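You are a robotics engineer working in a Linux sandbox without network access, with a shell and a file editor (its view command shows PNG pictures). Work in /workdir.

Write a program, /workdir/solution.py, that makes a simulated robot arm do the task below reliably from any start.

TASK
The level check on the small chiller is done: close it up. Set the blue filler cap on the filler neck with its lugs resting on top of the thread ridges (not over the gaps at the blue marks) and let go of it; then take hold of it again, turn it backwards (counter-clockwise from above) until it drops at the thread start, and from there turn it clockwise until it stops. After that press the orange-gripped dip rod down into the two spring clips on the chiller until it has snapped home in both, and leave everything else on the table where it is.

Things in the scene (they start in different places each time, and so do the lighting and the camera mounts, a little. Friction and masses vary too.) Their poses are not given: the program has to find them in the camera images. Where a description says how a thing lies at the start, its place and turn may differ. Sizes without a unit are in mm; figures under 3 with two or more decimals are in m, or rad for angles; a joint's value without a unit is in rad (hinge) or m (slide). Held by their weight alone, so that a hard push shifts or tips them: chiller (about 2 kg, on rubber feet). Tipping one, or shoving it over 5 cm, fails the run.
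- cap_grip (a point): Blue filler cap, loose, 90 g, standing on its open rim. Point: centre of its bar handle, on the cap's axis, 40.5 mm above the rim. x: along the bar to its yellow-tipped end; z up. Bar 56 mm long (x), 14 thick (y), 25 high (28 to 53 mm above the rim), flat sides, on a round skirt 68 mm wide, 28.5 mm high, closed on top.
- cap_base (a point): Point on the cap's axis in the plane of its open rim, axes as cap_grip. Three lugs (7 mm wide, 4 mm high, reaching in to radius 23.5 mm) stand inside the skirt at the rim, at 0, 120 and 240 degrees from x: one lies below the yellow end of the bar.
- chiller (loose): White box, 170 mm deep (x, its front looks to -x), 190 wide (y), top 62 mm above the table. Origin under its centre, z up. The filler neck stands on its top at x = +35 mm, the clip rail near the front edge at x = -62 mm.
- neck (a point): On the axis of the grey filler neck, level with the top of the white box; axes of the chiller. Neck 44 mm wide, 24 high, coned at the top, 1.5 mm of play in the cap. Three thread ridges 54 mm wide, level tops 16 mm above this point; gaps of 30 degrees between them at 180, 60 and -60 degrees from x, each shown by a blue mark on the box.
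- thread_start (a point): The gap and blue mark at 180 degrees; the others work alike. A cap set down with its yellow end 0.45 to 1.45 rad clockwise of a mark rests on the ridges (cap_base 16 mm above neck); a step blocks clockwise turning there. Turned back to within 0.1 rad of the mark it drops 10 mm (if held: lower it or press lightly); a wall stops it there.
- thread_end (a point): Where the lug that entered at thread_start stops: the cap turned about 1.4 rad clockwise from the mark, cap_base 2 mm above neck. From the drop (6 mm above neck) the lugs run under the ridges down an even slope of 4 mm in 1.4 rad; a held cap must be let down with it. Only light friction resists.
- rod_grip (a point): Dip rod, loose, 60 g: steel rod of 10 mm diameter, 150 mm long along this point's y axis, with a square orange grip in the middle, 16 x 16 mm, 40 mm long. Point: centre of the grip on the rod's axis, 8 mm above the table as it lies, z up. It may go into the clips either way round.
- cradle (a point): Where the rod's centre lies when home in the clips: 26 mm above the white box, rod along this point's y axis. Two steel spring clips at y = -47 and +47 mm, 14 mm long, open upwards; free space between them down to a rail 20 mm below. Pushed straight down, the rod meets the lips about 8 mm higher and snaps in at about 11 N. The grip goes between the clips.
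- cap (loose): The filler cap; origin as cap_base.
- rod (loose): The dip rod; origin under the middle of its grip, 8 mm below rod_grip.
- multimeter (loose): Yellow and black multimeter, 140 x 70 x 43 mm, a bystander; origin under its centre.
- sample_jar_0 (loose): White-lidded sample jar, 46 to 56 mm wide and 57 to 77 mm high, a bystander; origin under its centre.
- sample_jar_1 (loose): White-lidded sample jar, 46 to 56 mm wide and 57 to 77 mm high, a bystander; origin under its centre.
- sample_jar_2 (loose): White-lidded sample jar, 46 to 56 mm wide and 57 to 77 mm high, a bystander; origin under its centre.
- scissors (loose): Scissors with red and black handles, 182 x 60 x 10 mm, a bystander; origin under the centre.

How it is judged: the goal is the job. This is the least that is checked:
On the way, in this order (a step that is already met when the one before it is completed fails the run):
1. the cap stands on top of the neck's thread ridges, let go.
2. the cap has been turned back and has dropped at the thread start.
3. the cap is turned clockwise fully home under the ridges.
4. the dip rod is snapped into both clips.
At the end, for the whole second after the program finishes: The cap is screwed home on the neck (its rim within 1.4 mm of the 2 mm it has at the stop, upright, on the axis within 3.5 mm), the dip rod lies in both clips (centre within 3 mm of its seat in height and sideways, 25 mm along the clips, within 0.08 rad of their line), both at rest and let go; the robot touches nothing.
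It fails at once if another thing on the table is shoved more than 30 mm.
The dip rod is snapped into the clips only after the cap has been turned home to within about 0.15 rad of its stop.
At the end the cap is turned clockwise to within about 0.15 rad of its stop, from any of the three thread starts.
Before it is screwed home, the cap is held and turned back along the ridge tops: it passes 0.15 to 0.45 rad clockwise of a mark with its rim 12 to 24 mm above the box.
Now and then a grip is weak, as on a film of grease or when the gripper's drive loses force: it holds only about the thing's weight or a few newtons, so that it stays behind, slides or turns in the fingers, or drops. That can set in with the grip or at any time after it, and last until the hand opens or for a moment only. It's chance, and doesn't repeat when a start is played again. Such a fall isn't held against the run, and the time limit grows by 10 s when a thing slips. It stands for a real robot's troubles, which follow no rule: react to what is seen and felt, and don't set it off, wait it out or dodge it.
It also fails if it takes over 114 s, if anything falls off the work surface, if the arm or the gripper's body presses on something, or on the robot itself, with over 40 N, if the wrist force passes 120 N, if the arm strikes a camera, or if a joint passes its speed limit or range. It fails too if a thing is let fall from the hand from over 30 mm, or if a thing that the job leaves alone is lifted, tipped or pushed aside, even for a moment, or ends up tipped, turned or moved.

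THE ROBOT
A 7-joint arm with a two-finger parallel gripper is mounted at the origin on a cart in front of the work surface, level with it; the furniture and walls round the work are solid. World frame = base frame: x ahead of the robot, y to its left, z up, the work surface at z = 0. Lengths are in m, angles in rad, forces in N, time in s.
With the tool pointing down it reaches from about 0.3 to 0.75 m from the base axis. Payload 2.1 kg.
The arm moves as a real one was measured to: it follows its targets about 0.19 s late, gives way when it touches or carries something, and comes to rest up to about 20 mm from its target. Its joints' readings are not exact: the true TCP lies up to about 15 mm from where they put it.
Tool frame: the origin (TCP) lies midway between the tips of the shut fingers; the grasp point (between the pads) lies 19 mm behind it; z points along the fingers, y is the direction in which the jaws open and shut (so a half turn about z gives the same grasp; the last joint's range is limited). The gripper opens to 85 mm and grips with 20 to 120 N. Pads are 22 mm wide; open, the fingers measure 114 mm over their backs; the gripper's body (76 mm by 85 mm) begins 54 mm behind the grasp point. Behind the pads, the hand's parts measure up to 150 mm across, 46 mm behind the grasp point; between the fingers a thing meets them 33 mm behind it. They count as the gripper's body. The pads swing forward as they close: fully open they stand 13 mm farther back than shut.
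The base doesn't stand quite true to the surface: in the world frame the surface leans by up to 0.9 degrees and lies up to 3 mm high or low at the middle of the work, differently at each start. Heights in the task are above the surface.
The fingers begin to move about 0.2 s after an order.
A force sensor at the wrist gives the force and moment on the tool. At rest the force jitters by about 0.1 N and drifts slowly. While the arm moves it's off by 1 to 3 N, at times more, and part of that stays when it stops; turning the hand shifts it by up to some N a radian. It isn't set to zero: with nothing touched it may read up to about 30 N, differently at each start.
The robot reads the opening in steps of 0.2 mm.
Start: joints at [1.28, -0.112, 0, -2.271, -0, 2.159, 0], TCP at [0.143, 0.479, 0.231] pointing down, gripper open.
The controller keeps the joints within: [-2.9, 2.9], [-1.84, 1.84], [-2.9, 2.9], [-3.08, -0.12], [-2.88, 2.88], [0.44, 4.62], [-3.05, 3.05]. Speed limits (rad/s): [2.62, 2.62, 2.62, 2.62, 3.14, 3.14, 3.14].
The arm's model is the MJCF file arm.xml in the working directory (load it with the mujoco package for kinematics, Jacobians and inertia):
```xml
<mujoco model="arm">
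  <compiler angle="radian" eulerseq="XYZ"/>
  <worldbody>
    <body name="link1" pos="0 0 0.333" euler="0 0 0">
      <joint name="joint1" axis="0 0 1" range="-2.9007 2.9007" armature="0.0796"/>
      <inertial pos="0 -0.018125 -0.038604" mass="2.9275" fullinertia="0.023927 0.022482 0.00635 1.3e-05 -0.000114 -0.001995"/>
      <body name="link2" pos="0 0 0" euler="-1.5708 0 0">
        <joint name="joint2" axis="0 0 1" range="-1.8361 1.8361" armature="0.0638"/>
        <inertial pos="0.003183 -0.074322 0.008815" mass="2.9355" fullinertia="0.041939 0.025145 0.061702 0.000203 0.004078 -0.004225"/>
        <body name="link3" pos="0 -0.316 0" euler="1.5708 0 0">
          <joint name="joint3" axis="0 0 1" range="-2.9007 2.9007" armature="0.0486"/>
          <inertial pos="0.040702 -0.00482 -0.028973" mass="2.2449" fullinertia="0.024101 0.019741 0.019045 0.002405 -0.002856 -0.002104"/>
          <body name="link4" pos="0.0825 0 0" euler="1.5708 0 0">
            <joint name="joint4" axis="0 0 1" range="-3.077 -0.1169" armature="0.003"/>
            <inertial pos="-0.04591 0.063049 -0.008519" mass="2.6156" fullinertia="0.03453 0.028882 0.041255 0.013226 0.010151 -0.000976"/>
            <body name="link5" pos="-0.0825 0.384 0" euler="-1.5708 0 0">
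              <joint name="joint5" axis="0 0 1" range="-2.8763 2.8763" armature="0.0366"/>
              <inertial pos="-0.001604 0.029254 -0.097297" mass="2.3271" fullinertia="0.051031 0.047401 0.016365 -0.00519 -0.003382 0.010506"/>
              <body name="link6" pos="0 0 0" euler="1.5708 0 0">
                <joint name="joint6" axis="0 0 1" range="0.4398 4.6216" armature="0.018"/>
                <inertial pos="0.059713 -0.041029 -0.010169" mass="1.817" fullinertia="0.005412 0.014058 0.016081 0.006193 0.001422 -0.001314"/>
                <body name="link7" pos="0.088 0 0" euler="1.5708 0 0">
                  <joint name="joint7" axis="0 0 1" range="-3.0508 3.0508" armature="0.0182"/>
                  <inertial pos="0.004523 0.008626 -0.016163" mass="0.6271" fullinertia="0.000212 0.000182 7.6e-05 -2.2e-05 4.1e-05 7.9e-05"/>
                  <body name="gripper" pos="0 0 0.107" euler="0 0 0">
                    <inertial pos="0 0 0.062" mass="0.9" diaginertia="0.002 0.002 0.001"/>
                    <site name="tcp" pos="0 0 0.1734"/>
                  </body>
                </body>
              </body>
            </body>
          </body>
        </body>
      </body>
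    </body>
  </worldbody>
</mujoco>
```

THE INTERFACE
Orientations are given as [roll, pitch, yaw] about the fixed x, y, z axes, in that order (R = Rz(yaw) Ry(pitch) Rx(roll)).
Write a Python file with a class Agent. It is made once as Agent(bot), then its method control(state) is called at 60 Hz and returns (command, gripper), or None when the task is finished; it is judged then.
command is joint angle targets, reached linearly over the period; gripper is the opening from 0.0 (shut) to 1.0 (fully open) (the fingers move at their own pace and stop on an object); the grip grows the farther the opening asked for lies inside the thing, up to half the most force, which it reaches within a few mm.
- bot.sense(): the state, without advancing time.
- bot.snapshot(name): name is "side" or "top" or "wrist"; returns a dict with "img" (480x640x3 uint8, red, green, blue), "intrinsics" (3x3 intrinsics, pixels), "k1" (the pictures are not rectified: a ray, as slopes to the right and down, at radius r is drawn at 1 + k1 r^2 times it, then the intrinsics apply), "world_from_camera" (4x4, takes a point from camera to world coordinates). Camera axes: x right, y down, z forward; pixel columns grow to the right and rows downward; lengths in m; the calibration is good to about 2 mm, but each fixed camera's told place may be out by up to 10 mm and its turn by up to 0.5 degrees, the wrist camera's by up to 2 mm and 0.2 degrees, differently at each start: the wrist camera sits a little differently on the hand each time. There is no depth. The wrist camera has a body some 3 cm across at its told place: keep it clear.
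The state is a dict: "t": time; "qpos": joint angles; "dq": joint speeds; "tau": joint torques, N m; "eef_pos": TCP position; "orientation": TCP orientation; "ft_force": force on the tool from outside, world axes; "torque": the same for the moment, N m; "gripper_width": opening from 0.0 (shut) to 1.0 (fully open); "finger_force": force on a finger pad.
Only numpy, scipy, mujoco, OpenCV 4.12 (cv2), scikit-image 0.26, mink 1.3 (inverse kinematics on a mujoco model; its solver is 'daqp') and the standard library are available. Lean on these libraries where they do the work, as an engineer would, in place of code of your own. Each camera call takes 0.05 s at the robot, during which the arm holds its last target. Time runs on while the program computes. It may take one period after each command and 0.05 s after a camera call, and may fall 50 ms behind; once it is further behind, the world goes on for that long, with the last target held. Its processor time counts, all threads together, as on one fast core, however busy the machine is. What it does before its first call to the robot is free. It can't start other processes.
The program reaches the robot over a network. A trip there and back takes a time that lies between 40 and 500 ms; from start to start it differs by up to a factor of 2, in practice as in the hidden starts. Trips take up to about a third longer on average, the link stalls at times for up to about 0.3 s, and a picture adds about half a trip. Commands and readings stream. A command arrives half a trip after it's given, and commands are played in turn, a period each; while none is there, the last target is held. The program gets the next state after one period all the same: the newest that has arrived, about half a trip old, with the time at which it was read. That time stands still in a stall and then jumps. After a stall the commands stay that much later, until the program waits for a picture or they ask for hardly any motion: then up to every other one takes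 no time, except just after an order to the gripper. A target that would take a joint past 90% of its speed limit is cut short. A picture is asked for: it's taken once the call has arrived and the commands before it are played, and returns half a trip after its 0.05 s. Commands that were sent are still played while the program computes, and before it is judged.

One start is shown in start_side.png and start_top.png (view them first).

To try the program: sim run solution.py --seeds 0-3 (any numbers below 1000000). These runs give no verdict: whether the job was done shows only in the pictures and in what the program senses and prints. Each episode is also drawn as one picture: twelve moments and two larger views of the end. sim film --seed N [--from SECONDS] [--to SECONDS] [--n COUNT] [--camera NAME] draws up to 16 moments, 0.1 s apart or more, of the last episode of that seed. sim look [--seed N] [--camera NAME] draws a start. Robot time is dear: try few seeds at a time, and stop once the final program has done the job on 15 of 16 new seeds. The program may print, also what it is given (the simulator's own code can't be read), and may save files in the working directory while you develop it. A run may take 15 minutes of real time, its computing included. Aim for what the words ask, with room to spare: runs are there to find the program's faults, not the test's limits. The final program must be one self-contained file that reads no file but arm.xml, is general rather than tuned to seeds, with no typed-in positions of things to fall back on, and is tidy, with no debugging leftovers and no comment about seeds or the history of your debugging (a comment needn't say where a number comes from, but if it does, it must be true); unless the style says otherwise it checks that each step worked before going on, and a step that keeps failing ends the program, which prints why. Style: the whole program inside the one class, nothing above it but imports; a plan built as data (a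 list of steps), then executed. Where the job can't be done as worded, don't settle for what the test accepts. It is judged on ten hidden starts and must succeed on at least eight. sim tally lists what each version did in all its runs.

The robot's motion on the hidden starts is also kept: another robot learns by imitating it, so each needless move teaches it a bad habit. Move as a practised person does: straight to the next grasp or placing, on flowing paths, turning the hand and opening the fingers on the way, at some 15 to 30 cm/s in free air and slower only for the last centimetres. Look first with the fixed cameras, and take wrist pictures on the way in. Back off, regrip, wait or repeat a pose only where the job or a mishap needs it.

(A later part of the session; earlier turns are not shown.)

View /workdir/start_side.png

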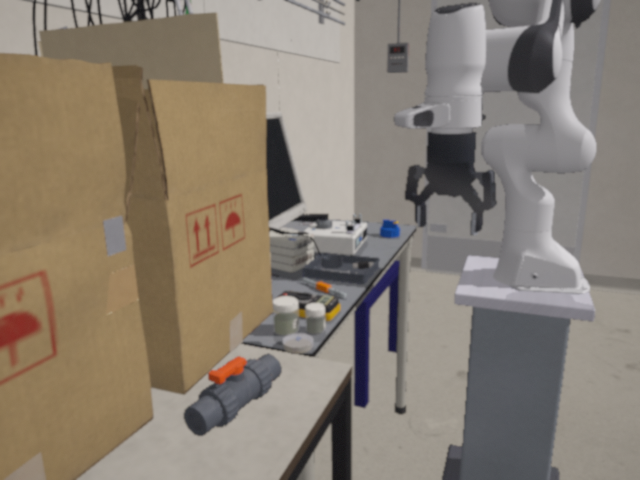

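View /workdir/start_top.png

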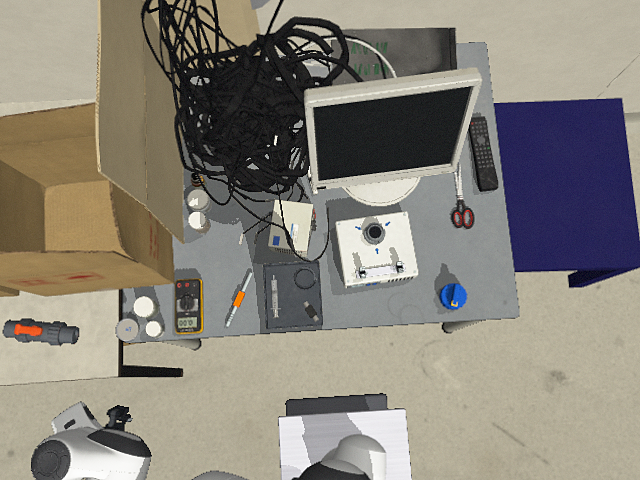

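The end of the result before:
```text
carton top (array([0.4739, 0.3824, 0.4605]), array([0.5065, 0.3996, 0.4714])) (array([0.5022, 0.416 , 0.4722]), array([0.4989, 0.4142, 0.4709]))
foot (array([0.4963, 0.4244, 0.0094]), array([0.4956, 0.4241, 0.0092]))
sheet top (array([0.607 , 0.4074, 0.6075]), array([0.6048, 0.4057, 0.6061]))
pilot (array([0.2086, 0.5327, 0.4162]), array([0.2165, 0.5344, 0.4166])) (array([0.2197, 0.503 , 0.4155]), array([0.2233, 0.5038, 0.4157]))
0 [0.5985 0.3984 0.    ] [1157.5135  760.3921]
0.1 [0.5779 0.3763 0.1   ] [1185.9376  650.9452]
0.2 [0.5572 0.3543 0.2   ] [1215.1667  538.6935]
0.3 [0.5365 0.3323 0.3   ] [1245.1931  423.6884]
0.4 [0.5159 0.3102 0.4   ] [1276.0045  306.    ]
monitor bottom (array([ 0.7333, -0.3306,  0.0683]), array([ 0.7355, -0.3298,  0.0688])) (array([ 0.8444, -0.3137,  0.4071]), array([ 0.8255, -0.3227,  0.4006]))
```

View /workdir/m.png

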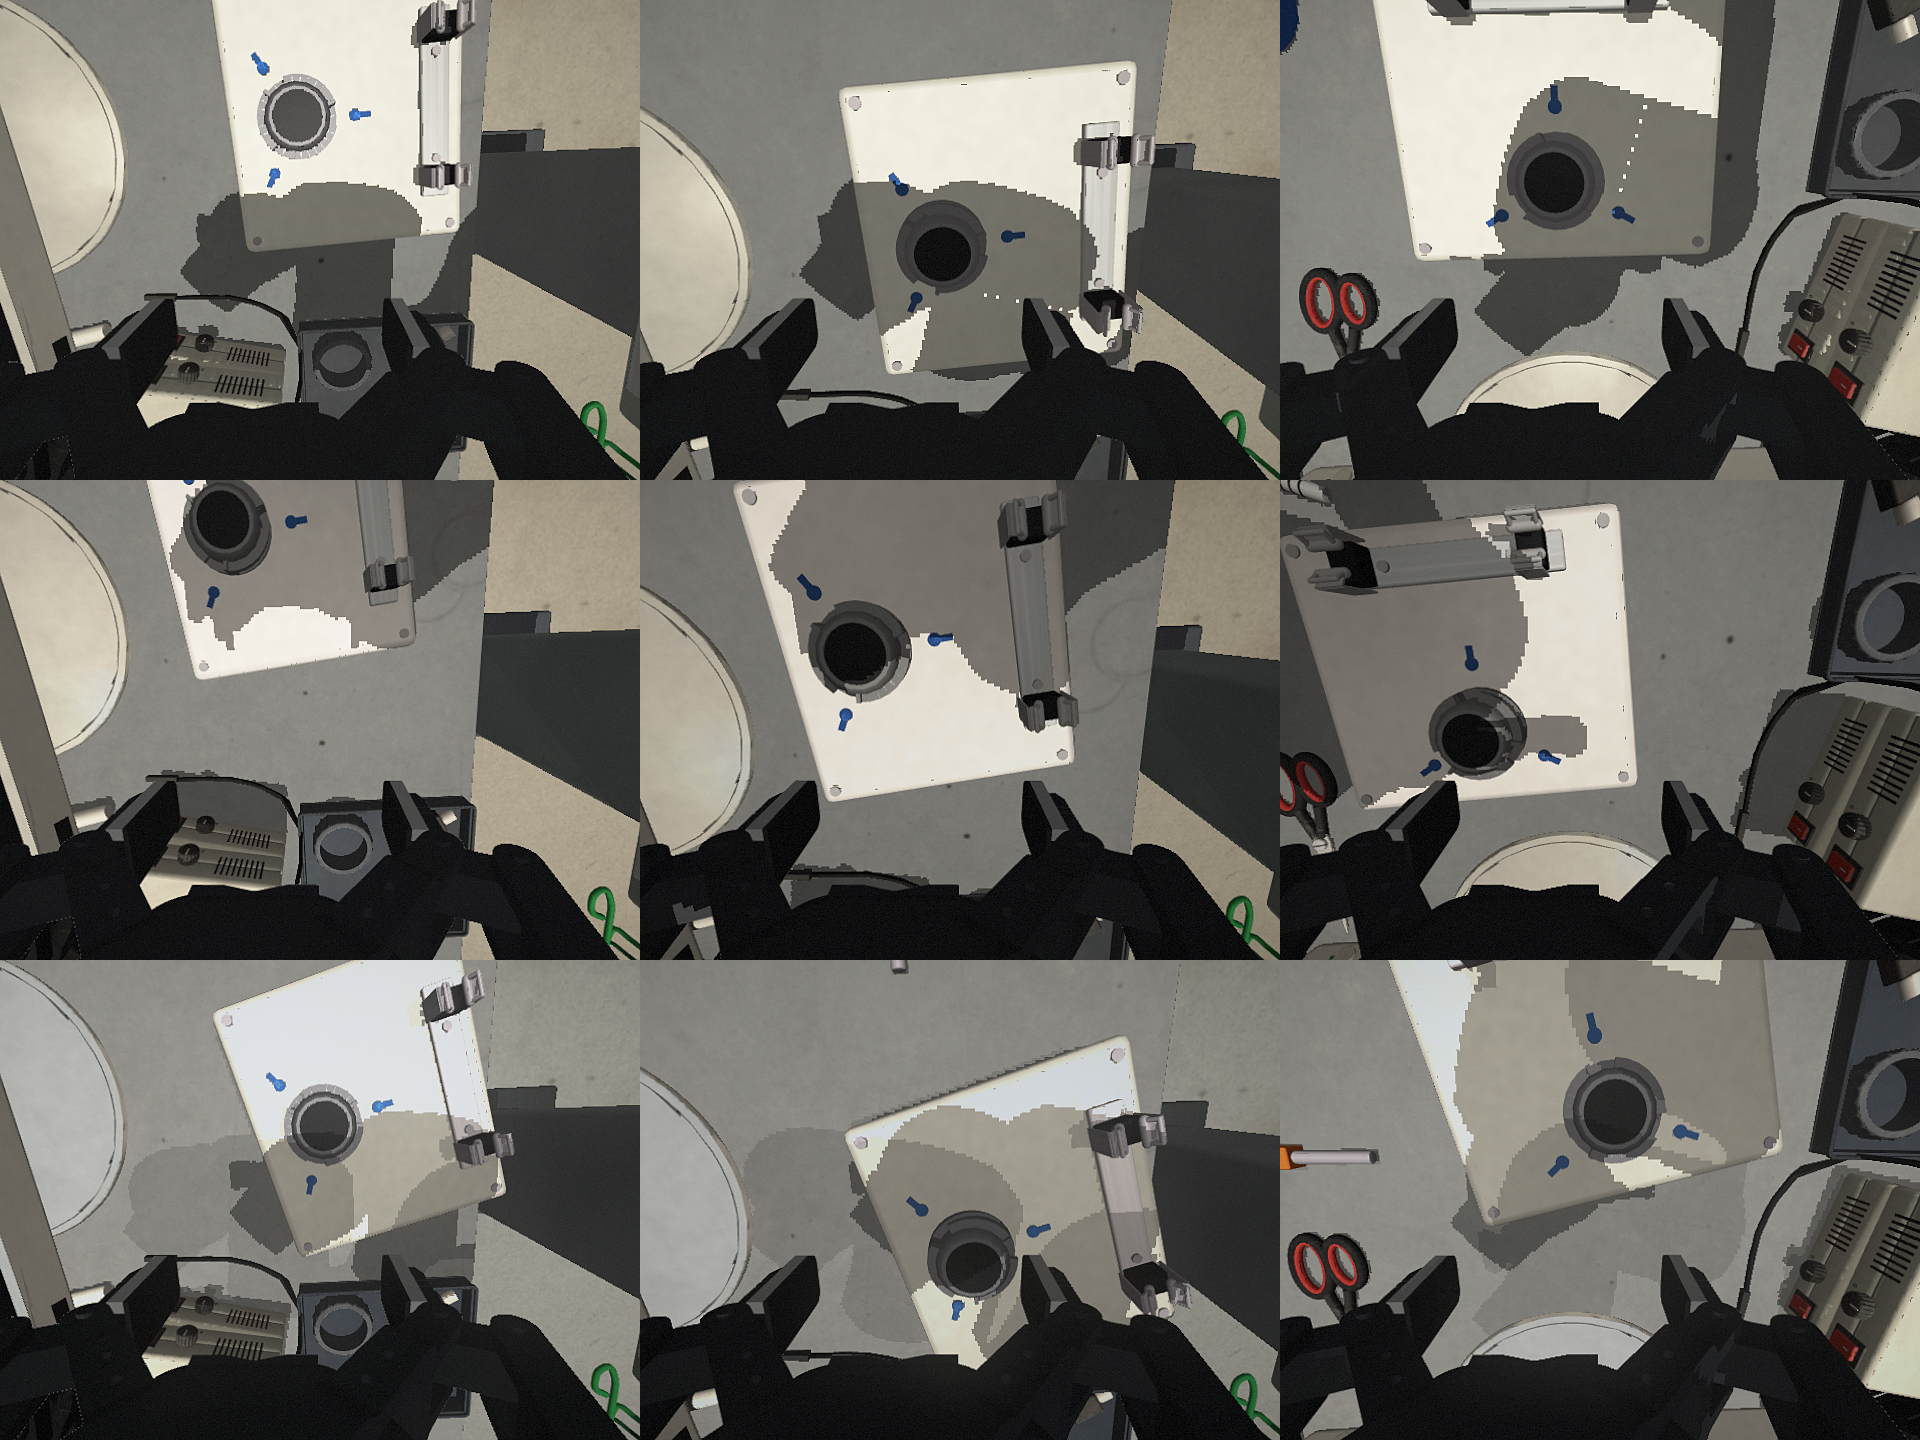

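```bash
cd /workdir; cat > solution.py <<'E'
from collections import Counter, deque, namedtuple
from itertools import combinations, product

import cv2
import mink
import mujoco
import numpy as np
from scipy.optimize import least_squares
from scipy.spatial.transform import Rotation


class Agent:
    """Screws the filler cap onto the chiller, then presses the dip rod into its clips.

    Frames are 4x4 matrices with z up, the hand's included (origin at the TCP, x as the tool's).
    The cap's frame is cap_base, the chiller's is neck, the rod's is the centre of its grip with
    x along the rod. A pose is a frame written as [x, y, z, lean about x, lean about y, yaw].
    Actions are generators that yield one command a period.
    """

    class Mishap(Exception):
        """A step did not have the effect it should."""

    Step = namedtuple("Step", "name action on_mishap")
    # parts: vertices of convex pieces; spread: principal deviations of its coloured patch seen
    # from above; rest: height of its frame on the table; grasp, view: TCP places in its frame.
    Thing = namedtuple("Thing", "name parts spread rest width opening weight grasp view")

    RATE = 60
    TRIES = 4

    # The arm's joint and flange impedance, friction and unbalanced load, fitted to logged moves.
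    JOINT_STIFFNESS = np.array([40, 30, 50, 25, 35, 25, 10.0])
    JOINT_DAMPING = np.array([4, 6, 5, 5, 3, 2, 1.0])
    FLANGE_STIFFNESS = np.array([400, 400, 400, 15, 15, 15.0])
    FLANGE_DAMPING = np.array([37, 37, 37, 2, 2, 2.0])
    FRICTION = np.array([0.92, 1.18, 0.78, 0.92, 0.81, 0.73, 0.53])
    TORQUE_BIAS = np.array([-0.29, -0.08, 0.12, -0.46, -0.06, -0.35, 0.0])
    HAND_LOAD, HAND_LOAD_AT = 2.85, np.array([-0.047, -0.022, 0.0])
    STROKE = 0.085
    WRIST_TURN = 2.85

    FAST, BRISK, SLOW = 0.26, 0.16, 0.04
    FREE_TURN, SCREW_TURN = 1.5, 0.8
    BLEND = 29                  # periods over which one leg of a path flows into the next
    CARRY_HEIGHT = 0.16

    # Fixed furniture to keep off, and the parts that stick out sideways from the wrist.
    CARTON_CORNER = np.array([0.495, 0.405])
    MONITOR_X = 0.73
    BASE_CLEARANCE = 0.40
    WRIST_BULGES = np.array([[-0.085, 0.02, 0], [0.075, -0.05, 0], [0.05, -0.075, 0]])

    BOX_TOP = 0.062
    MARK_ANGLES = np.radians([180, 60, -60])
    MARK_RADIUS = 0.043
    CRADLE = np.array([-0.097, 0.0, 0.026])
    ON_RIDGES, DROPPED, HOME = 0.016, 0.006, 0.002
    SET_ANGLE, THREAD_ANGLE = 0.8, 1.4
    LIP_HEIGHT = 0.008

    def __init__(self, bot):
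        cv2.setNumThreads(1)
        self.bot = bot
        self.model = mujoco.MjModel.from_xml_path("arm.xml")
        self.arm = mink.Configuration(self.model)
        self.tcp_task = mink.FrameTask("tcp", "site", position_cost=1.0, orientation_cost=1.0)
        self.elbow_task = mink.PostureTask(self.model, cost=[0, 0, 1, 0, 0, 0, 0])
        self.window = np.hanning(self.BLEND + 2)[1:-1] / ((self.BLEND + 1) / 2)

        skirt = np.vstack([self._ring(0.0342, z, 36) for z in (0.0, 0.028)])
        bar = self._box((-0.028, 0.028), (-0.007, 0.007), (0.028, 0.0525))
        grip = self._box((-0.02, 0.02), (-0.008, 0.008), (-0.008, 0.008))
        self.cap = self.Thing("cap", [skirt, bar], spread=(0.018, 0.017), rest=0.0, width=0.014,
                              opening=0.040, weight=0.9, grasp=(0, 0, 0.034), view=(0.01, 0, 0.15))
        self.rod = self.Thing("rod", [grip], spread=(0.012, 0.0052), rest=0.008, width=0.016,
                              opening=0.032, weight=0.6, grasp=(0, 0, -0.005), view=(0, 0, 0.085))

        self.where = {}         # latest frames of "cap", "rod" and "chiller"
        self.picked_at = None   # hand pose of the latest grasp on a loose thing
        self.held = None
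        self.in_hand = None     # frame of the held thing in the hand's frame
        self.thread_entered = False
        self.disturbed = set()  # things that may no longer lie flat on the table
        self.opening = self.STROKE
        self.goal = np.zeros(7)  # unsmoothed pose and downward press
        self.trail = deque(maxlen=self.BLEND)
        self.state = None
        self.commands = self._execute(*self._plan())

    def control(self, state):
        self.state = state
        return next(self.commands, None)

    # ---------------------------------------------------------------- plan

    def _plan(self):
        """The job's steps in order, and the steps that only a mishap leads to."""
        cap, rod, step = self.cap, self.rod, self.Step
        job = [
            step("survey", self._survey, "survey"),
            step("approach cap", lambda: self._approach(cap), "find cap"),
            step("grasp cap", lambda: self._grasp(cap), "find cap"),
            step("carry cap", self._carry_cap, "find cap"),
            step("set cap on ridges", self._set_cap, "find cap"),
            step("let go of cap", self._let_go_of_cap, "find cap"),
            step("retake cap", self._retake_cap, "find cap"),
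            step("turn cap back", self._turn_back, "find cap"),
            step("turn cap home", self._turn_home, "find cap"),
            step("approach rod", lambda: self._approach(rod), "find rod"),
            step("grasp rod", lambda: self._grasp(rod), "find rod"),
            step("carry rod", self._carry_rod, "find rod"),
            step("press rod", self._press_rod, "find rod"),
            step("check rod", self._check_rod, "find rod"),
        ]
        recovery = [
            step("find cap", self._recover_cap, "find cap"),
            step("find rod", self._recover_rod, "find rod"),
        ]
        return job, recovery

    def _execute(self, job, recovery):
        """Runs the steps; an action may return the name of the step to go on with."""
        steps = {step.name: step for step in job + recovery}
        following = {a.name: b.name for a, b in zip(job, job[1:])}
        mishaps = Counter()
        self._resync()
        name = job[0].name
        while name:
            try:
                name = (yield from steps[name].action()) or following.get(name)
            except self.Mishap as mishap:
                print(f"{self.state['t']:.1f} s, {name}: {mishap}")
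                mishaps[name] += 1
                if mishaps[name] == self.TRIES:
                    print(f"Giving up: '{name}' failed {self.TRIES} times.")
                    yield from self._halt()
                    return
                name = steps[name].on_mishap
        print(f"{self.state['t']:.1f} s: the cap is home and the rod is in its clips.")

    def _require(self, condition, otherwise):
        if not condition:
            raise self.Mishap(otherwise)

    # ---------------------------------------------------------------- steps: looking and picking

    def _survey(self):
        shot = self._picture("top")
        self.where["chiller"] = self._spot_chiller(shot)
        for thing in (self.cap, self.rod):
            self.where[thing.name] = self._spot(shot, thing, thing.rest)
        yield from self._hold(1)

    def _approach(self, thing):
        """Moves over a loose thing, fingers ready, and measures it with the wrist camera."""
        expected = self.where[thing.name]
        view = self._pose(self._shift(expected, thing.view, self._grasp_turn(thing)))
        view[3:5] = 0
        view[:2] = self._keep_off(view[:2], self.CARTON_CORNER, 0.115)
        if self._opening() > thing.opening - 0.002:
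            self.opening = thing.opening
        yield from self._travel(view)
        self._measure(self._picture("wrist"), thing, expected[:3, 3], within=0.06)
        if thing is self.cap and not self.disturbed:
            # The top camera's error is much the same all over the table.
            for other in ("chiller", "rod"):
                self.where[other][:2, 3] += self.where["cap"][:2, 3] - expected[:2, 3]

    def _grasp(self, thing):
        frame = self.where[thing.name]
        hand = self._shift(frame, thing.grasp, self._grasp_turn(thing))
        hand = self._shift(hand, roll=self._lean_off_chiller(hand))
        self.picked_at = self._pose(hand)
        self.opening = thing.opening
        above = self._pose(self._shift(hand, (0, 0, 0.035)))
        if abs(above[5] - self.goal[5]) > 0.4:
            yield from self._go(np.r_[above[:2], self.goal[2], above[3:]], self.BRISK)
        yield from self._go(above, self.BRISK)
        yield from self._go(self._pose(self._shift(hand, (0, 0, 0.012))), 0.1)
        yield from self._go(self.picked_at, self.SLOW)
        yield from self._close_on(thing)
        if thing is self.rod and self._rod_over_seat():
            return "press rod"

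    def _close_on(self, thing):
        """Closes the fingers as the hand comes to rest and makes sure of the grip."""
        yield from self._hold(self.BLEND // 2)
        self.opening = 0.0
        yield from self._hold(self.BLEND // 2)
        gripped = yield from self._wait_for(
            lambda: abs(self._opening() - thing.width) < 0.003 and self.state["finger_force"] > 15)
        self._require(gripped, f"no firm grip: fingers {self._opening() * 1000:.1f} mm apart, "
                               f"{self.state['finger_force']:.0f} N")
        self._resync()
        self.held = thing
        seen = self._pose(np.linalg.inv(self._hand()) @ self.where[thing.name])
        self.in_hand = self._frame([seen[0], 0, seen[2], 0, 0, np.pi * round(seen[5] / np.pi)])

    def _release(self):
        """Takes the load off what is held, then opens the fingers."""
        self._resync()
        self.goal[6] = 0.0
        yield from self._hold(self.BLEND // 2)
        self.where[self.held.name] = self._hand() @ self.in_hand
        self.opening, self.held = self.held.opening, None
        yield from self._hold(self.RATE // 2)

    # ---------------------------------------------------------------- steps: the cap

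    def _carry_cap(self):
        """Brings the cap to just short of the neck, where the camera sees both."""
        offset = self._pose(self.in_hand)[5]
        view = min(self._neck_views(self.goal, offset), key=lambda option: option[0])[1]
        self.goal[6] = -self.cap.weight
        yield from self._travel(view)
        shot = self._picture("wrist")
        self._measure_in_hand(shot)
        self.where["chiller"] = self._find_marks(shot)
        self._measure_chiller(shot)

    def _set_cap(self):
        yaw = self._in_chiller(self._hand() @ self.in_hand)[5] + self.SET_ANGLE
        self.mark = self.MARK_ANGLES[np.cos(self.MARK_ANGLES - yaw).argmax()]
        seat = self._hand_for_cap(self.ON_RIDGES, -self.SET_ANGLE)
        idle = self.state["ft_force"][2]
        yield from self._go(self._raised(seat, 0.026), self.BRISK)
        yield from self._go(self._raised(seat, 0.012), self.SLOW)
        yield from self._go(self._raised(seat, -0.002), 0.025, press=2.5)
        seated = yield from self._wait_for(
            lambda: self.state["ft_force"][2] - idle > 2 and self._still()
            and self._hand()[2, 3] < seat[2] + 0.004, timeout=2.0)
        self._require(seated, "the cap did not come to rest on the ridges")

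    def _let_go_of_cap(self):
        yield from self._release()
        shot = self._picture("wrist")
        self._require(self._opening() > self.cap.width + 0.01, "the fingers did not open")
        self.where["cap"] = self._fit(shot, self.cap, self.where["cap"], lean=0.01)
        cap = self._in_chiller(self.where["cap"])
        self._require(np.hypot(*cap[:2]) < 0.005 and abs(cap[2] - self.ON_RIDGES) < 0.005,
                      "the cap is not standing on the ridges")
        self.cap_stood = True

    def _retake_cap(self):
        upright = self._frame(self._in_chiller(self.where["cap"]) * [1, 1, 1, 0, 0, 1])
        self.where["cap"] = self.where["chiller"] @ upright
        hand = self._pose(self._shift(self.where["cap"], self.cap.grasp, self._retake_turn()))
        off = np.abs(hand - self.goal[:6])
        if off[2] > 0.02:
            yield from self._go(self._raised(hand, 0.035), self.BRISK)
        if off[:3].max() > 0.003 or off[3:].max() > 0.06:
            yield from self._go(hand, 0.06)
        yield from self._close_on(self.cap)
        if self.thread_entered and upright[2, 3] < (self.ON_RIDGES + self.DROPPED) / 2:
            return "turn cap home"

    def _turn_back(self):
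        """Turns the cap back along the ridge tops to the mark and lets it down the gap."""
        top = self._hand()[2, 3]
        fall = self.ON_RIDGES - self.DROPPED
        at_mark = self._turned_to(0.02)
        yield from self._go(at_mark, self.SLOW, self.SCREW_TURN, press=1.5)
        yield from self._hold(self.BLEND // 4)
        self.thread_entered = True
        yield from self._go(self._raised(at_mark, -fall), self.SLOW, press=3.0)
        dropped = yield from self._wait_for(
            lambda: top - self._hand()[2, 3] > 0.8 * fall and self._still(), timeout=2.0)
        self._require(dropped, "the cap did not drop at the thread start")
        self._resync()

    def _turn_home(self):
        """Turns the cap down the thread until the stop is felt."""
        idle = self.state["torque"][2]
        left = self._cap_angle() + self.THREAD_ANGLE
        end = self._raised(self._turned_to(-self.THREAD_ANGLE),
                           (self.HOME - self.DROPPED) * left / self.THREAD_ANGLE)

        def at_stop():
            return (self.state["torque"][2] - idle > 0.25 and self._still()
                    and self._cap_angle() < 0.1 - self.THREAD_ANGLE)

        if left > 0.1:
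            yield from self._go(end + [0, 0, 0, 0, 0, 0.08], self.SLOW, self.SCREW_TURN, press=2.0)
        for extra in (0.02, 0.05, 0.08, 0.11):
            yield from self._go(end - [0, 0, 0, 0, 0, extra], self.SLOW, 0.25, press=2.0)
            if (yield from self._wait_for(at_stop)):
                break
        self._require(at_stop(), "no stop felt at the end of the thread")
        self._require(self._opening() < self.cap.width + 0.0015, "the cap turned in the fingers")
        height = self._in_chiller(self._hand() @ self.in_hand)[2]
        self._require(height < self.HOME + 0.006, "the cap is not under the ridges")
        yield from self._release()

    def _cap_angle(self):
        """How far the held cap's yellow end is counter-clockwise of the chosen mark."""
        return self._wrap(self._in_chiller(self._hand() @ self.in_hand)[5] - self.mark)

    def _turned_to(self, angle):
        """The hand's pose once the held cap has been turned about its axis to that angle."""
        cap = self._shift(self._hand() @ self.in_hand, turn=angle - self._cap_angle())
        return self._pose(cap @ np.linalg.inv(self.in_hand))

    def _hand_for_cap(self, height, angle):
        cap = self._shift(self.where["chiller"], (0, 0, height), self.mark + angle)
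        return self._pose(cap @ np.linalg.inv(self.in_hand))

    def _retake_turn(self):
        """0 or a half turn from the cap's x axis, whichever is nearer the hand's yaw."""
        return np.pi * round((self.goal[5] - self._pose(self.where["cap"])[5]) / np.pi)

    # ---------------------------------------------------------------- steps: the rod

    def _carry_rod(self):
        view = min(self._cradle_views(self.goal), key=lambda option: option[0])[1]
        self.goal[6] = -self.rod.weight
        yield from self._travel(view)
        shot = self._picture("wrist")
        self._measure_in_hand(shot)
        self._measure_chiller(shot)

    def _press_rod(self):
        seat = self._hand_for_rod()
        idle = self.state["ft_force"][2]
        if self.goal[2] > seat[2] + 0.03:
            yield from self._go(self._raised(seat, 0.025), self.BRISK)
        yield from self._go(self._raised(seat, self.LIP_HEIGHT), self.SLOW)
        for press in (14.0, 20.0):
            yield from self._go(seat, 0.015, press=press)
            home = yield from self._wait_for(
                lambda: self.state["ft_force"][2] - idle > 8 and self._still()
                and self._hand()[2, 3] < seat[2] + 0.003)
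            if home:
                break
        self._require(home, "the rod did not snap in")
        yield from self._release()

    def _check_rod(self):
        yield from self._go(self._raised(self.goal[:6], 0.05), self.BRISK)
        yield from self._settle()
        shot = self._picture("wrist")
        self._measure_chiller(shot)
        self.where["rod"] = self._fit(shot, self.rod, self.where["rod"], lean=0.05, roll=0.3)
        self._require(self._rod_over_seat(0.003), "the rod is not home in the clips")

    def _hand_for_rod(self):
        along = self._in_chiller(self._hand() @ self.in_hand)[5]
        rod = self._shift(self.where["chiller"], self.CRADLE, np.copysign(np.pi / 2, np.sin(along)))
        return self._pose(rod @ np.linalg.inv(self.in_hand))

    def _rod_over_seat(self, height=0.014):
        """Whether the rod lies along the clips, at most that high above its seat."""
        rod = self._in_chiller(self.where["rod"])
        across, along, up = rod[:3] - self.CRADLE
        return (abs(across) < 0.004 and abs(along) < 0.018 and -0.008 < up < height
                and abs(np.cos(rod[5])) < 0.08)

    # ---------------------------------------------------------------- steps: recovery

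    def _recover_cap(self):
        """Looks where the cap is now and names the step that fits."""
        close_by = yield from self._find_again(self.cap)
        cap = self._in_chiller(self.where["cap"])
        on_neck = np.hypot(*cap[:2]) < 0.005 and np.hypot(*cap[3:5]) < 0.1
        if on_neck and self.thread_entered and cap[2] < (self.ON_RIDGES + self.DROPPED) / 2:
            return "retake cap"
        to_marks = (self.MARK_ANGLES - cap[5]) % (2 * np.pi)
        if on_neck and abs(cap[2] - self.ON_RIDGES) < 0.004 and to_marks.min() < 1.5 and (
                self.thread_entered or to_marks.min() > 0.45):
            self.mark = self.MARK_ANGLES[to_marks.argmin()]
            return "retake cap"
        self._require(np.hypot(*self._pose(self.where["cap"])[3:5]) < 0.6, "the cap has toppled")
        return "grasp cap" if close_by else "approach cap"

    def _recover_rod(self):
        close_by = yield from self._find_again(self.rod)
        if self._rod_over_seat(0.003):
            return "check rod"
        return "grasp rod" if close_by else "approach rod"

    def _find_again(self, thing):
        """Frees the hand and finds the thing; tells whether it was seen from close by."""
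        if self.held:
            yield from self._put_back()
        self.disturbed.add(thing.name)
        self.opening = thing.opening
        if self._opening() > thing.width / 2:
            yield from self._hold(self.RATE // 2)
        last = self.where[thing.name][:3, 3]
        view = np.r_[self._keep_off(last[:2], self.CARTON_CORNER, 0.115),
                     np.clip(last[2] + thing.view[2], 0.14, 0.2), 0, 0, self.goal[5]]
        yield from self._travel(view)
        try:
            self._measure(self._picture("wrist"), thing, last, within=0.25)
        except self.Mishap:
            yield from self._go(np.r_[0.7 * view[:2], 0.3, view[3:]], self.FAST)
            yield from self._settle()
            self.where[thing.name] = self._spot(self._picture("top"), thing, thing.rest)
            return False
        return np.linalg.norm(self.where[thing.name][:2, 3] - view[:2]) < 0.05

    def _put_back(self):
        """Lets go of the held thing: where it is if something carries it, else where it lay."""
        yield from self._halt()
        thing = self.held
        frame = self._hand() @ self.in_hand
        at = self._in_chiller(frame)[:3]
        if thing is self.cap:
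            carried = np.hypot(*at[:2]) < 0.01 and at[2] < self.ON_RIDGES + 0.005
        else:
            carried = np.linalg.norm(at - self.CRADLE) < 0.02
        if not carried:
            idle = self.state["ft_force"][2]
            yield from self._travel(self._raised(self.picked_at, 0.04), stop=False)
            yield from self._go(self.picked_at, 0.025, until=lambda: (
                self._hand()[2, 3] < self.picked_at[2] + 0.03
                and self.state["ft_force"][2] - idle > 4))
            yield from self._halt()
        yield from self._release()

    # ---------------------------------------------------------------- choosing hand poses

    def _yaws(self, yaw, period, place, margin=0.0):
        """Yaws equal to the given one up to the period, that the wrist can reach at that place."""
        azimuth = np.arctan2(place[1], place[0])
        yaws = azimuth + (yaw - azimuth) % period + period * np.arange(-3, 3)
        return yaws[np.abs(yaws - azimuth) < self.WRIST_TURN - margin]

    def _crowding(self, pose):
        """Cost of bringing the wrist's bulges near the carton or the monitor."""
        bulges = self._transform(self._frame(pose), self.WRIST_BULGES)[:, :2]
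        to_carton = np.linalg.norm(np.maximum(self.CARTON_CORNER - bulges, 0), axis=1)
        room = min(to_carton.min(), self.MONITOR_X - bulges[:, 0].max())
        return 300 * max(0.0, 0.03 - room)

    def _neck_views(self, start, offset):
        """(cost, pose) of each place from which to go in to the neck, camera leading.

        offset is the yaw of the cap in the hand.
        """
        neck = self._pose(self.where["chiller"])
        options = []
        for yaw in self._yaws(neck[5] + np.pi - self.SET_ANGLE - offset, 2 * np.pi / 3, neck, 0.9):
            place = neck[:2] + 0.082 * np.array([np.cos(yaw), np.sin(yaw)])
            view = np.r_[place, self.CARRY_HEIGHT, 0, 0, yaw]
            cost = abs(yaw - start[5]) + 20 * np.linalg.norm(place - start[:2])
            options.append((cost + self._crowding(view), view))
        return options

    def _cradle_views(self, start):
        cradle = self._pose(self._shift(self.where["chiller"], self.CRADLE, np.pi / 2))
        return [(abs(yaw - start[5]), np.r_[cradle[:2], self.CARRY_HEIGHT, 0, 0, yaw])
                for yaw in self._yaws(cradle[5], np.pi, cradle)]

    def _grasp_turn(self, thing):
        """Half turns from the thing's x axis to the hand's that make the shortest safe job."""
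        pose = self._pose(self.where[thing.name])

        def cost(yaw):
            hand = np.r_[pose[:3], 0, 0, yaw]
            later = (self._neck_views(hand, pose[5] - yaw) if thing is self.cap
                     else self._cradle_views(hand))
            return (1.5 * abs(yaw - self.goal[5]) + self._crowding(hand)
                    + 0.5 * min(option[0] for option in later))

        self.heading = min(self._yaws(pose[5], np.pi, pose), key=cost)
        return self.heading - pose[5]

    def _lean_off_chiller(self, hand):
        """Roll that keeps the finger joints off the chiller when grasping low beside it."""
        joints = self._box((-0.02, 0.02), (-0.052, 0.052), (0.05,))
        at = self._transform(np.linalg.inv(self.where["chiller"]) @ hand, joints)
        room = (np.abs(at[:, :2] - [-0.035, 0]) - [0.085, 0.095]).max(axis=1)
        if at[:, 2].min() > 0.012:
            return 0.0
        return np.sign(joints[room.argmin(), 1]) * np.clip((0.004 - room.min()) / 0.055, 0, 0.2)

    # ---------------------------------------------------------------- motion

    def _travel(self, pose, stop=True):
        """Goes up, across above everything on the table, and down to the pose."""
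        start = self.goal[:6].copy()
        span = np.linalg.norm(pose[:2] - start[:2])
        if span > 0.03:
            if start[2] < self.CARRY_HEIGHT - 0.015:
                start[2:5] = self.CARRY_HEIGHT, 0, 0
                yield from self._go(start, self.FAST)
            over = pose.copy()
            if pose[2] < self.CARRY_HEIGHT - 0.015:
                over[:2] += (start[:2] - pose[:2]) * min(0.04 / span, 0.5)
                over[2] = self.CARRY_HEIGHT
            for share in np.linspace(0, 1, 9)[1:]:
                via = start + (over - start) * share
                for post, room in ((np.zeros(2), self.BASE_CLEARANCE), (self.CARTON_CORNER, 0.14)):
                    ends = [np.linalg.norm(end[:2] - post) for end in (start, over)]
                    via[:2] = self._keep_off(via[:2], post, min(room, *ends))
                yield from self._go(via, self.FAST)
        yield from self._go(pose, self.FAST)
        if stop:
            yield from self._settle()

    def _go(self, pose, speed, turn_speed=FREE_TURN, press=None, until=lambda: False):
        """Runs the goal straight to the pose; the smoothing joins it to the legs around it."""
        start = self.goal.copy()
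        change = np.r_[pose, start[6] if press is None else press] - start
        duration = max(np.linalg.norm(change[:3]) / speed, np.abs(change[3:6]).max() / turn_speed)
        periods = max(1, round(duration * self.RATE))
        for period in range(1, periods + 1):
            if until():
                return
            self.goal = start + change * period / periods
            yield from self._hold(1)

    def _hold(self, periods):
        """Streams commands for the present goal, watching the grip."""
        for _ in range(periods):
            self.trail.append(self.goal.copy())
            yield self._joint_targets(self.window @ self.trail), self.opening / self.STROKE
            if self.held and self._opening() < self.held.width / 2:
                thing, self.held, self.goal[6] = self.held, None, 0.0
                self.where[thing.name] = self._hand() @ self.in_hand
                self.where[thing.name][2, 3] = thing.rest
                raise self.Mishap(f"the {thing.name} slipped from the fingers")

    def _settle(self):
        yield from self._hold(self.BLEND)

    def _halt(self):
        """Comes to rest and waits until the readings show it."""
        yield from self._hold(self.BLEND + self.RATE * 2 // 3)
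        yield from self._wait_for(self._still)

    def _wait_for(self, condition, timeout=1.6):
        """Holds until the readings meet the condition; False if they don't in time."""
        deadline = self.state["t"] + timeout
        while not condition():
            if self.state["t"] > deadline:
                return False
            yield from self._hold(1)
        return True

    def _resync(self):
        """Restarts the path from where the resting arm is, dropping any strain but the press."""
        self.arm.update(self.state["qpos"])
        self.elbow_task.set_target(self.state["qpos"])
        self.joint_speed = np.zeros(7)
        azimuth = self.state["qpos"][0]
        self.goal[:6] = self._pose(self._hand(), azimuth - self.state["qpos"][6])
        presses = [past[6] for past in self.trail] or [0.0] * self.BLEND
        self.trail.extend(np.r_[self.goal[:6], press] for press in presses)

    def _joint_targets(self, reference):
        """Targets at which the arm's springs supply the torque that following the path takes."""
        hand = self._frame(reference[:6])
        self.tcp_task.set_target(mink.SE3.from_matrix(hand @ np.diag([1.0, -1, -1, 1])))
        step = mink.solve_ik(self.arm, [self.tcp_task, self.elbow_task], 1.0, "daqp", 1e-9,
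                             limits=[])
        self.arm.integrate_inplace(step, 1.0)
        speed = step * self.RATE
        acceleration = (speed - self.joint_speed) * self.RATE
        self.joint_speed = speed

        data, flange = self.arm.data, self.model.body("gripper").id
        jacobian, inertial = np.zeros((6, 7)), np.zeros(7)
        mujoco.mj_jacBody(self.model, data, jacobian[:3], jacobian[3:], flange)
        mujoco.mj_makeM(self.model, data)
        mujoco.mj_mulM(self.model, data, inertial, acceleration)
        lift, push = np.array([0, 0, self.HAND_LOAD]), np.array([0, 0, -reference[6]])
        moment = (np.cross(hand[:3, :3] @ self.HAND_LOAD_AT, lift)
                  + np.cross(hand[:3, 3] - data.xpos[flange], push))
        stiffness = np.diag(self.JOINT_STIFFNESS) + jacobian.T * self.FLANGE_STIFFNESS @ jacobian
        damping = np.diag(self.JOINT_DAMPING) + jacobian.T * self.FLANGE_DAMPING @ jacobian
        torque = (inertial + damping @ speed + self.FRICTION * np.tanh(speed / 0.004)
                  + self.TORQUE_BIAS + jacobian.T @ np.r_[lift + push, moment])
        return self.arm.q + np.linalg.solve(stiffness, torque)

    # ---------------------------------------------------------------- readings

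    def _hand(self):
        frame = np.eye(4)
        tool = Rotation.from_euler("xyz", self.state["orientation"]).as_matrix()
        frame[:3, :3], frame[:3, 3] = tool * [1, -1, -1], self.state["eef_pos"]
        return frame

    def _opening(self):
        return self.state["gripper_width"] * self.STROKE

    def _still(self):
        return np.abs(self.state["dq"]).max() < 0.015

    def _picture(self, camera):
        """A snapshot, with colour measures that change little between light and shadow."""
        shot = dict(self.bot.snapshot(camera))
        self.state = self.bot.sense()
        self._resync()
        red, green, blue = cv2.split(cv2.GaussianBlur(shot["img"].astype(np.float32), (0, 0), 0.7))
        total = red + green + blue + 30
        shot["light"] = np.log(total)
        shot["cap"], shot["rod"] = blue - red, red - blue
        shot["cap mask"] = (blue - red > 0.13 * total) & (green - red > 0.15 * (blue - red))
        shot["rod mask"] = (red - blue > 0.27 * total) & (red - green > 0.3 * (red - blue)) & (
            green - blue > 0.15 * (red - blue))
        shot["yellow"] = (np.minimum(red, green) - blue) / total
        shot["clear"] = np.ones(total.shape, np.uint8)
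        if camera == "wrist":
            self._cover(shot["clear"], shot, self._hand(), self._finger_parts())
        return shot

    # ---------------------------------------------------------------- vision: finding

    def _spot_chiller(self, shot):
        """Rough frame of the chiller: best match of its plan in the rectified top picture."""
        cell = 0.004
        x, y = np.meshgrid(np.arange(0.25, 0.8, cell), np.arange(-0.6, 0.6, cell), indexing="ij")
        pixels = self._project(shot, np.dstack([x, y, np.full_like(x, self.BOX_TOP)]))
        plan = cv2.remap(np.exp(shot["light"]), pixels.astype(np.float32), None, cv2.INTER_LINEAR)
        u, v = np.mgrid[-36:37, -36:37] * cell
        best = (-np.inf,)
        for yaw in np.arange(-1.2, 1.21, 0.06):
            a, b = u * np.cos(yaw) + v * np.sin(yaw), v * np.cos(yaw) - u * np.sin(yaw)
            outside = np.maximum(abs(a) - 0.085, abs(b) - 0.095)
            from_neck = np.hypot(a - 0.035, b)
            regions = [(-0.012 < outside) & (outside < 0), (0 < outside) & (outside < 0.012),
                       (0.03 < from_neck) & (from_neck < 0.045), from_neck < 0.02]
            kernel = sum(sign * area / area.sum() for sign, area in zip((1, -1, 0.5, -0.5), regions))
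            score = cv2.filter2D(plan, -1, kernel)
            at = np.unravel_index(score.argmax(), score.shape)
            best = max(best, (score[at], x[at], y[at], yaw))
        self._require(best[0] > 0.15 * np.median(plan), "the chiller is not to be seen")
        return self._shift(self._frame([*best[1:3], self.BOX_TOP, 0, 0, best[3]]), (0.035, 0, 0))

    def _patches(self, shot, mask, height, least):
        """Connected patches of a mask: (pixels, their places on a level plane, covariance)."""
        count, labels, stats, _ = cv2.connectedComponentsWithStats(mask.astype(np.uint8))
        for label in range(1, count):
            left, top, width, rows, area = stats[label]
            if least <= area < 40000:
                inside = labels[top:top + rows, left:left + width] == label
                pixels = np.argwhere(inside)[::1 + area // 1500, ::-1] + [left, top]
                places = self._onto_level(shot, pixels, height)
                yield pixels, places, np.cov(places[:, :2].T)

    def _spot(self, shot, thing, height, near=None, within=np.inf):
        """Rough frame of a thing, from the patch of its colour that has most nearly its shape."""
        level = height + (0.025 if thing is self.cap else 0.004)
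        best = (0.9, None)
        for _, places, covariance in self._patches(shot, shot[thing.name + " mask"], level, 30):
            centre = places.mean(axis=0)
            variances, axes = np.linalg.eigh(covariance)
            misfit = np.abs(np.log(np.sqrt(variances[::-1] + 1e-9) / thing.spread)).sum()
            away = 0.0 if near is None else np.linalg.norm(centre[:2] - near[:2])
            if misfit < best[0] and away < within and 0.3 < np.hypot(*centre[:2]) < 0.78:
                best = (misfit, np.r_[centre[:2], height, 0, 0, np.arctan2(*axes[::-1, 1])])
        self._require(best[1] is not None, f"the {thing.name} is not to be seen")
        frame = self._frame(best[1])
        return self._aim_at_yellow(shot, frame) if thing is self.cap else frame

    def _aim_at_yellow(self, shot, frame):
        """The cap's frame turned about its axis to point at the yellow end of the bar."""
        ring = np.vstack([self._ring(radius, 0.048, 180) for radius in np.arange(0.02, 0.031, 0.002)])
        pixels = self._project(shot, self._transform(frame, ring)).astype(np.float32)
        yellow = cv2.remap(shot["yellow"], pixels[None], None, cv2.INTER_LINEAR)[0]
        floor = (np.median(yellow) + yellow.max()) / 2
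        towards = np.maximum(yellow - floor, 0) @ ring
        return self._shift(frame, turn=np.arctan2(towards[1], towards[0]))

    def _find_marks(self, shot):
        """Frame of the chiller from the three blue marks round the bare neck."""
        rough = self._pose(self.where["chiller"])
        spots = [places.mean(axis=0) for _, places, covariance
                 in self._patches(shot, shot["cap mask"], rough[2], 20) if covariance.trace() < 1e-4]
        spots = [spot for spot in spots if np.linalg.norm(spot - rough[:3]) < 0.085]
        camera = shot["world_from_camera"][:3, 3]
        for triple in map(np.array, combinations(spots, 3)):
            centre = triple.mean(axis=0)
            arms = (triple - centre) @ [1, 1j, 0]
            radii = np.abs(arms)
            if np.ptp(radii) < 0.004 and abs(radii.mean() / self.MARK_RADIUS - 1) < 0.15:
                turn = np.angle(-np.sum((arms * np.exp(-1j * rough[5])) ** 3)) / 3
                centre = camera + (centre - camera) * self.MARK_RADIUS / radii.mean()
                return self._frame([*centre, 0, 0, rough[5] + turn])
        raise self.Mishap("the marks round the neck are not to be seen")

    # ---------------------------------------------------------------- vision: measuring

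    def _measure(self, shot, thing, near, within):
        """Finds a loose thing in a wrist picture and fits its frame."""
        frame = self._spot(shot, thing, near[2], near, within)
        if thing.name in self.disturbed:
            leaning = self._fit(shot, thing, frame, lean=0.5, shift=0.03)
            if np.hypot(*self._pose(leaning)[3:5]) > 0.12:
                self.where[thing.name] = leaning
                return
            frame = self._frame(self._pose(leaning) * [1, 1, 1, 0, 0, 1])
        frame = self._fit(shot, thing, frame, lean=0.003)
        self.where[thing.name] = self._aim_at_yellow(shot, frame) if thing is self.cap else frame

    def _measure_in_hand(self, shot):
        """Measures how the thing sits between the pads; they fix its yaw and roll."""
        hand = self._hand()
        frame = self._fit(shot, self.held, hand @ self.in_hand, lean=0.03, roll=0.003, turn=0.003)
        before, after = self._pose(self.in_hand), self._pose(np.linalg.inv(hand) @ frame)
        self._require(np.linalg.norm(after[:3] - before[:3]) < 0.008 and np.hypot(*after[3:5]) < 0.1,
                      f"the {self.held.name} has shifted in the fingers")
        self.where[self.held.name] = frame
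        self.in_hand = np.linalg.inv(hand) @ frame

    def _fit(self, shot, thing, frame, lean, roll=None, turn=0.1, shift=0.01):
        """Fits the thing's silhouette to its coloured outline; the rest are expected changes."""
        mask = shot[thing.name + " mask"].astype(np.uint8)
        middle = self._project(shot, self._transform(frame, thing.parts[0])).mean(axis=0)
        outlines = [outline[:, 0].astype(float) for outline in cv2.findContours(
            mask, cv2.RETR_EXTERNAL, cv2.CHAIN_APPROX_NONE)[0] if len(outline) > 50]
        self._require(outlines, f"the {thing.name} is not to be seen")
        outline = max(outlines, key=lambda points: cv2.pointPolygonTest(
            points.astype(np.float32), tuple(middle), True))
        tangents = np.roll(outline, -3, axis=0) - np.roll(outline, 3, axis=0)
        normals = self._unit(tangents[:, ::-1] * [-1, 1])
        edges, _ = self._snap(shot[thing.name], outline, normals, 2.5)
        edges = edges[self._is_clear(shot["clear"], edges)][::2]
        self._require(len(edges) > 20, f"too little of the {thing.name} is in sight")

        def distances(frame):
            parts = [self._project(shot, self._transform(frame, part)) for part in thing.parts]
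            return np.min([self._outside_hull(part, edges) for part in parts], axis=0)

        expected = [shift, shift, shift, roll or lean, lean, turn]
        for tolerance in (3.0, 0.5):
            frame = self._solve(distances, frame, expected, tolerance)
        self._require(np.mean(np.abs(distances(frame)) < 1.5) > 0.55,
                      f"the outline seen does not fit the {thing.name}")
        return frame

    def _measure_chiller(self, shot):
        """Refines the chiller's frame on the edges of its marks, its bore and its top."""
        clear = shot["clear"].copy()
        self._cover(clear, shot, self.where["cap"], self.cap.parts)
        if self.thread_entered:
            steel = self._box((-0.075, 0.075), (-0.008, 0.008), (-0.008, 0.008))
            self._cover(clear, shot, self.where["rod"], [steel])
        points, outward, kinds = self._chiller_edges()
        fields = {"mark": (shot["cap"], 8.0), "bore": (-shot["light"], 0.06),
                  "top": (shot["light"], 0.04)}
        frame = self.where["chiller"]
        for reach, tolerance in ((7.0, 1.5), (2.5, 0.4)):
            pixels = self._project(shot, self._transform(frame, points))
            ahead = self._project(shot, self._transform(frame, points + 1e-4 * np.cross([0, 0, 1], outward)))
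            normals = self._unit((ahead - pixels)[:, ::-1] * [-1, 1])
            edges, good = pixels.copy(), self._is_clear(clear, pixels)
            for kind, (field, least) in fields.items():
                rows = kinds == kind
                edges[rows], contrast = self._snap(field, pixels[rows], normals[rows],
                                                   2.5 if kind == "bore" else reach)
                good[rows] &= contrast > least

            def distances(frame):
                offsets = self._project(shot, self._transform(frame, points)) - edges
                return np.sum(offsets * normals, axis=1)[good]

            frame = self._solve(distances, frame, [0.004, 0.004, 0.004, 0.01, 0.01, 0.02], tolerance)
        self._require(np.sum(np.abs(distances(frame)) < 1.0) > 25, "the chiller is not where expected")
        self.where["chiller"] = frame

    def _chiller_edges(self):
        """Points on the chiller's visible edges, their outward directions and their kinds."""
        edges = [(point, self._unit(point * [1, 1, 0]), "bore") for point in self._ring(self.G[0], 0.024, 30)]
        for angle in self.MARK_ANGLES:
            out = np.array([np.cos(angle), np.sin(angle), 0])
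            side = np.cross([0, 0, 1], out)
            edges += [(radius * out + sign * self.G[1] * side, sign * side, "mark")
                      for radius in (0.045, 0.047, 0.049) for sign in (1, -1)]
            edges += [(self.G[2] * out + across * side, out, "mark") for across in (-0.0006, 0.0006)]
            edges += [(self.G[3] * out + self.G[4] * way, way, "mark") for way in (
                np.cos(a) * out + np.sin(a) * side for a in np.linspace(1, 2 * np.pi - 1, 9))]
        centre = np.array([-0.035, 0, self.G[7]])
        for sign, along in product((1, -1), np.linspace(-0.85, 0.85, 18)):
            edges.append((centre + [sign * self.G[5], along * 0.095, 0], [sign, 0, 0], "top"))
            edges.append((centre + [along * 0.085, sign * self.G[6], 0], [0, sign, 0], "top"))
        return map(np.array, zip(*edges))

    G = [0.0165, 0.002, 0.051, 0.040, 0.004, 0.085, 0.095, -0.003]

    def _solve(self, distances, frame, expected, tolerance):
        """The frame near the given one that makes the pixel distances least, outliers aside."""
        def moved(change):
            return frame @ self._frame(change * expected)

        def residuals(change):
            errors = distances(moved(change)) / tolerance
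            return np.r_[np.sign(errors) * np.sqrt(np.log1p(errors ** 2)), change]

        return moved(least_squares(residuals, np.zeros(6), method="lm", ftol=1e-4, max_nfev=100).x)

    @staticmethod
    def _snap(field, pixels, normals, reach):
        """Where along each normal the field falls most steeply, and by how much in a pixel."""
        steps = np.arange(-reach - 0.5, reach + 0.6, 0.25)
        lines = pixels[:, None] + steps[:, None] * normals[:, None]
        profiles = cv2.remap(field, lines.astype(np.float32), None, cv2.INTER_CUBIC)
        falls = profiles[:, :-4] - profiles[:, 4:]
        return pixels + steps[falls.argmax(axis=1) + 2, None] * normals, falls.max(axis=1)

    def _finger_parts(self):
        """Convex pieces, in the hand's frame, that contain the fingers at their present opening."""
        inner = self._opening() / 2
        tip = 0.013 * (self._opening() / self.STROKE) ** 2
        finger = [self._box((-0.011, 0.011), (inner, inner + 0.008), (tip, tip + 0.04)),
                  self._box((-0.014, 0.014), (inner + 0.006, inner + 0.014), (tip + 0.019, tip + 0.05)),
                  self._box((-0.02, 0.02), (inner + 0.002, inner + 0.034), (tip + 0.038, 0.1))]
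        palm = self._box((-0.036, 0.036), (-0.07, 0.07), (0.078, 0.1))
        return finger + [part * [1, -1, 1] for part in finger] + [palm]

    def _cover(self, clear, shot, frame, parts):
        """Clears, in the mask, the pixels at and just round convex parts."""
        for part in parts:
            hull = cv2.convexHull(self._project(shot, self._transform(frame, part)).astype(np.int32))
            cv2.fillConvexPoly(clear, hull, 0)
            cv2.polylines(clear, [hull], True, 0, 11)

    @staticmethod
    def _is_clear(clear, pixels):
        inner = np.all((pixels > 4) & (pixels < np.subtract(clear.shape[::-1], 5)), axis=1)
        column, row = np.where(inner[:, None], pixels, 0).round().astype(int).T
        return inner & (clear[row, column] > 0)

    # ---------------------------------------------------------------- geometry

    @staticmethod
    def _project(shot, points):
        camera, intrinsics = shot["world_from_camera"], shot["intrinsics"]
        local = (points - camera[:3, 3]) @ camera[:3, :3]
        slopes = local[..., :2] / local[..., 2:]
        slopes = slopes * (1 + shot["k1"] * np.sum(slopes ** 2, axis=-1, keepdims=True))
        return slopes * intrinsics.diagonal()[:2] + intrinsics[:2, 2]

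    @staticmethod
    def _onto_level(shot, pixels, height):
        camera = shot["world_from_camera"]
        slopes = cv2.undistortPoints(pixels[:, None].astype(float), shot["intrinsics"],
                                     np.array([shot["k1"], 0, 0, 0]))[:, 0]
        rays = np.c_[slopes, np.ones(len(slopes))] @ camera[:3, :3].T
        return camera[:3, 3] + rays * (height - camera[2, 3]) / rays[:, 2:]

    def _outside_hull(self, vertices, points):
        """Signed distances of points from the convex hull of the vertices, all in the image."""
        hull = vertices[cv2.convexHull(vertices.astype(np.float32), returnPoints=False)[:, 0]]
        normals = self._unit((np.roll(hull, -1, axis=0) - hull)[:, ::-1] * [1, -1])
        return (points @ normals.T - np.sum(hull * normals, axis=1)).max(axis=1)

    @staticmethod
    def _frame(pose):
        frame = np.eye(4)
        lean, yaw = Rotation.from_rotvec([[pose[3], pose[4], 0], [0, 0, pose[5]]]).as_matrix()
        frame[:3, :3], frame[:3, 3] = lean @ yaw, pose[:3]
        return frame

    def _pose(self, frame, near_yaw=None):
        """The frame as a pose, its yaw within a half turn of near_yaw (by default the hand's)."""
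        near_yaw = self.goal[5] if near_yaw is None else near_yaw
        axis = np.cross([0, 0, 1], frame[:3, 2])
        lean = self._unit(axis) * np.arctan2(np.linalg.norm(axis), frame[2, 2])
        x_axis = Rotation.from_rotvec(-lean).apply(frame[:3, 0])
        yaw = near_yaw + self._wrap(np.arctan2(x_axis[1], x_axis[0]) - near_yaw)
        return np.r_[frame[:3, 3], lean[:2], yaw]

    def _in_chiller(self, frame):
        return self._pose(np.linalg.inv(self.where["chiller"]) @ frame)

    def _shift(self, frame, by=(0, 0, 0), turn=0.0, roll=0.0):
        """The frame turned about its own axes and then moved along the turned ones."""
        return frame @ self._frame([0, 0, 0, roll, 0, turn]) @ self._frame([*by, 0, 0, 0])

    @staticmethod
    def _raised(pose, height):
        return pose + [0, 0, height, 0, 0, 0]

    def _keep_off(self, place, post, room):
        offset = place - post
        return post + self._unit(offset) * max(np.linalg.norm(offset), room)

    @staticmethod
    def _transform(frame, points):
        return points @ frame[:3, :3].T + frame[:3, 3]

    @staticmethod
    def _unit(vectors):
        return vectors / (np.linalg.norm(vectors, axis=-1, keepdims=True) + 1e-12)

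    @staticmethod
    def _wrap(angle):
        return (angle + np.pi) % (2 * np.pi) - np.pi

    @staticmethod
    def _ring(radius, height, count):
        angles = np.arange(count) * 2 * np.pi / count
        return np.c_[radius * np.cos(angles), radius * np.sin(angles), np.full(count, height)]

    @staticmethod
    def _box(xs, ys, zs):
        return np.array(list(product(xs, ys, zs)))
E
cat > off.py <<'E'
from u import *
from solution import Agent
import time
class Bot:
    def snapshot(s,c): return s.p
    def sense(s): return s.st
def mk():
    b=Bot();return Agent(b)
def shoot(a,p,st,cam):
    a.bot.p=p;a.bot.st=st;return a._picture(cam)
def draw(a,shot,im,T,pts,col=(255,0,0),S=1,hull=True):
    uv=(a._project(shot,a._transform(T,pts))+.5)*S-.5
    if hull: cv2.polylines(im,[cv2.convexHull((uv*16).astype(np.int32))],True,col,1,cv2.LINE_AA,4)
    else:
        for u in uv: cv2.circle(im,tuple((u*16).astype(int).tolist()),16,col,-1,cv2.LINE_AA,4)
E
cat > t1.py <<'E'
from off import *
P=pickle.load(open('d/P.pkl','rb'));ims=[]
for i in list(range(1,7))+list(range(9,45)):
    a=mk();p=dict(P['top']);p['img']=cv2.imread(f'pics/look_{i}.png')[...,::-1].copy()
    t=time.time();s=shoot(a,p,P['st'],'top');im=p['img'].copy()
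    try:
        C=a.where['chiller']=a._spot_chiller(s);c=a._spot(s,a.cap,0);r=a._spot(s,a.rod,.008)
    except a.Mishap as e: print(i,e);ims.append(im[150:350,140:540]);continue
    t=time.time()-t
    draw(a,s,im,C,a._box((-.12,.05),(-.095,.095),(0,)));draw(a,s,im,C,a._ring(.01,.024,8))
    draw(a,s,im,c,a._box((0,.07),(0,.001),(.05,)));draw(a,s,im,r,a._box((-.075,.075),(-.015,.015),(0,)))
    rc=a._in_chiller(r);h=a._shift(r,a.rod.grasp)
    print(i,'%.2f'%t,a._pose(C)[[0,1,5]],c[:2,3],r[:2,3],'gap %.3f'%(np.abs(rc[:2]+[.035,0])-[.085,.095]).max(),'lean %.2f'%a._lean_off_chiller(h))
    ims.append(im[150:350,140:540])
ims+=[ims[0]*0]*3
save('m.png',np.vstack([np.hstack(ims[i:i+5]) for i in range(0,45,5)]))
E
python t1.py
```

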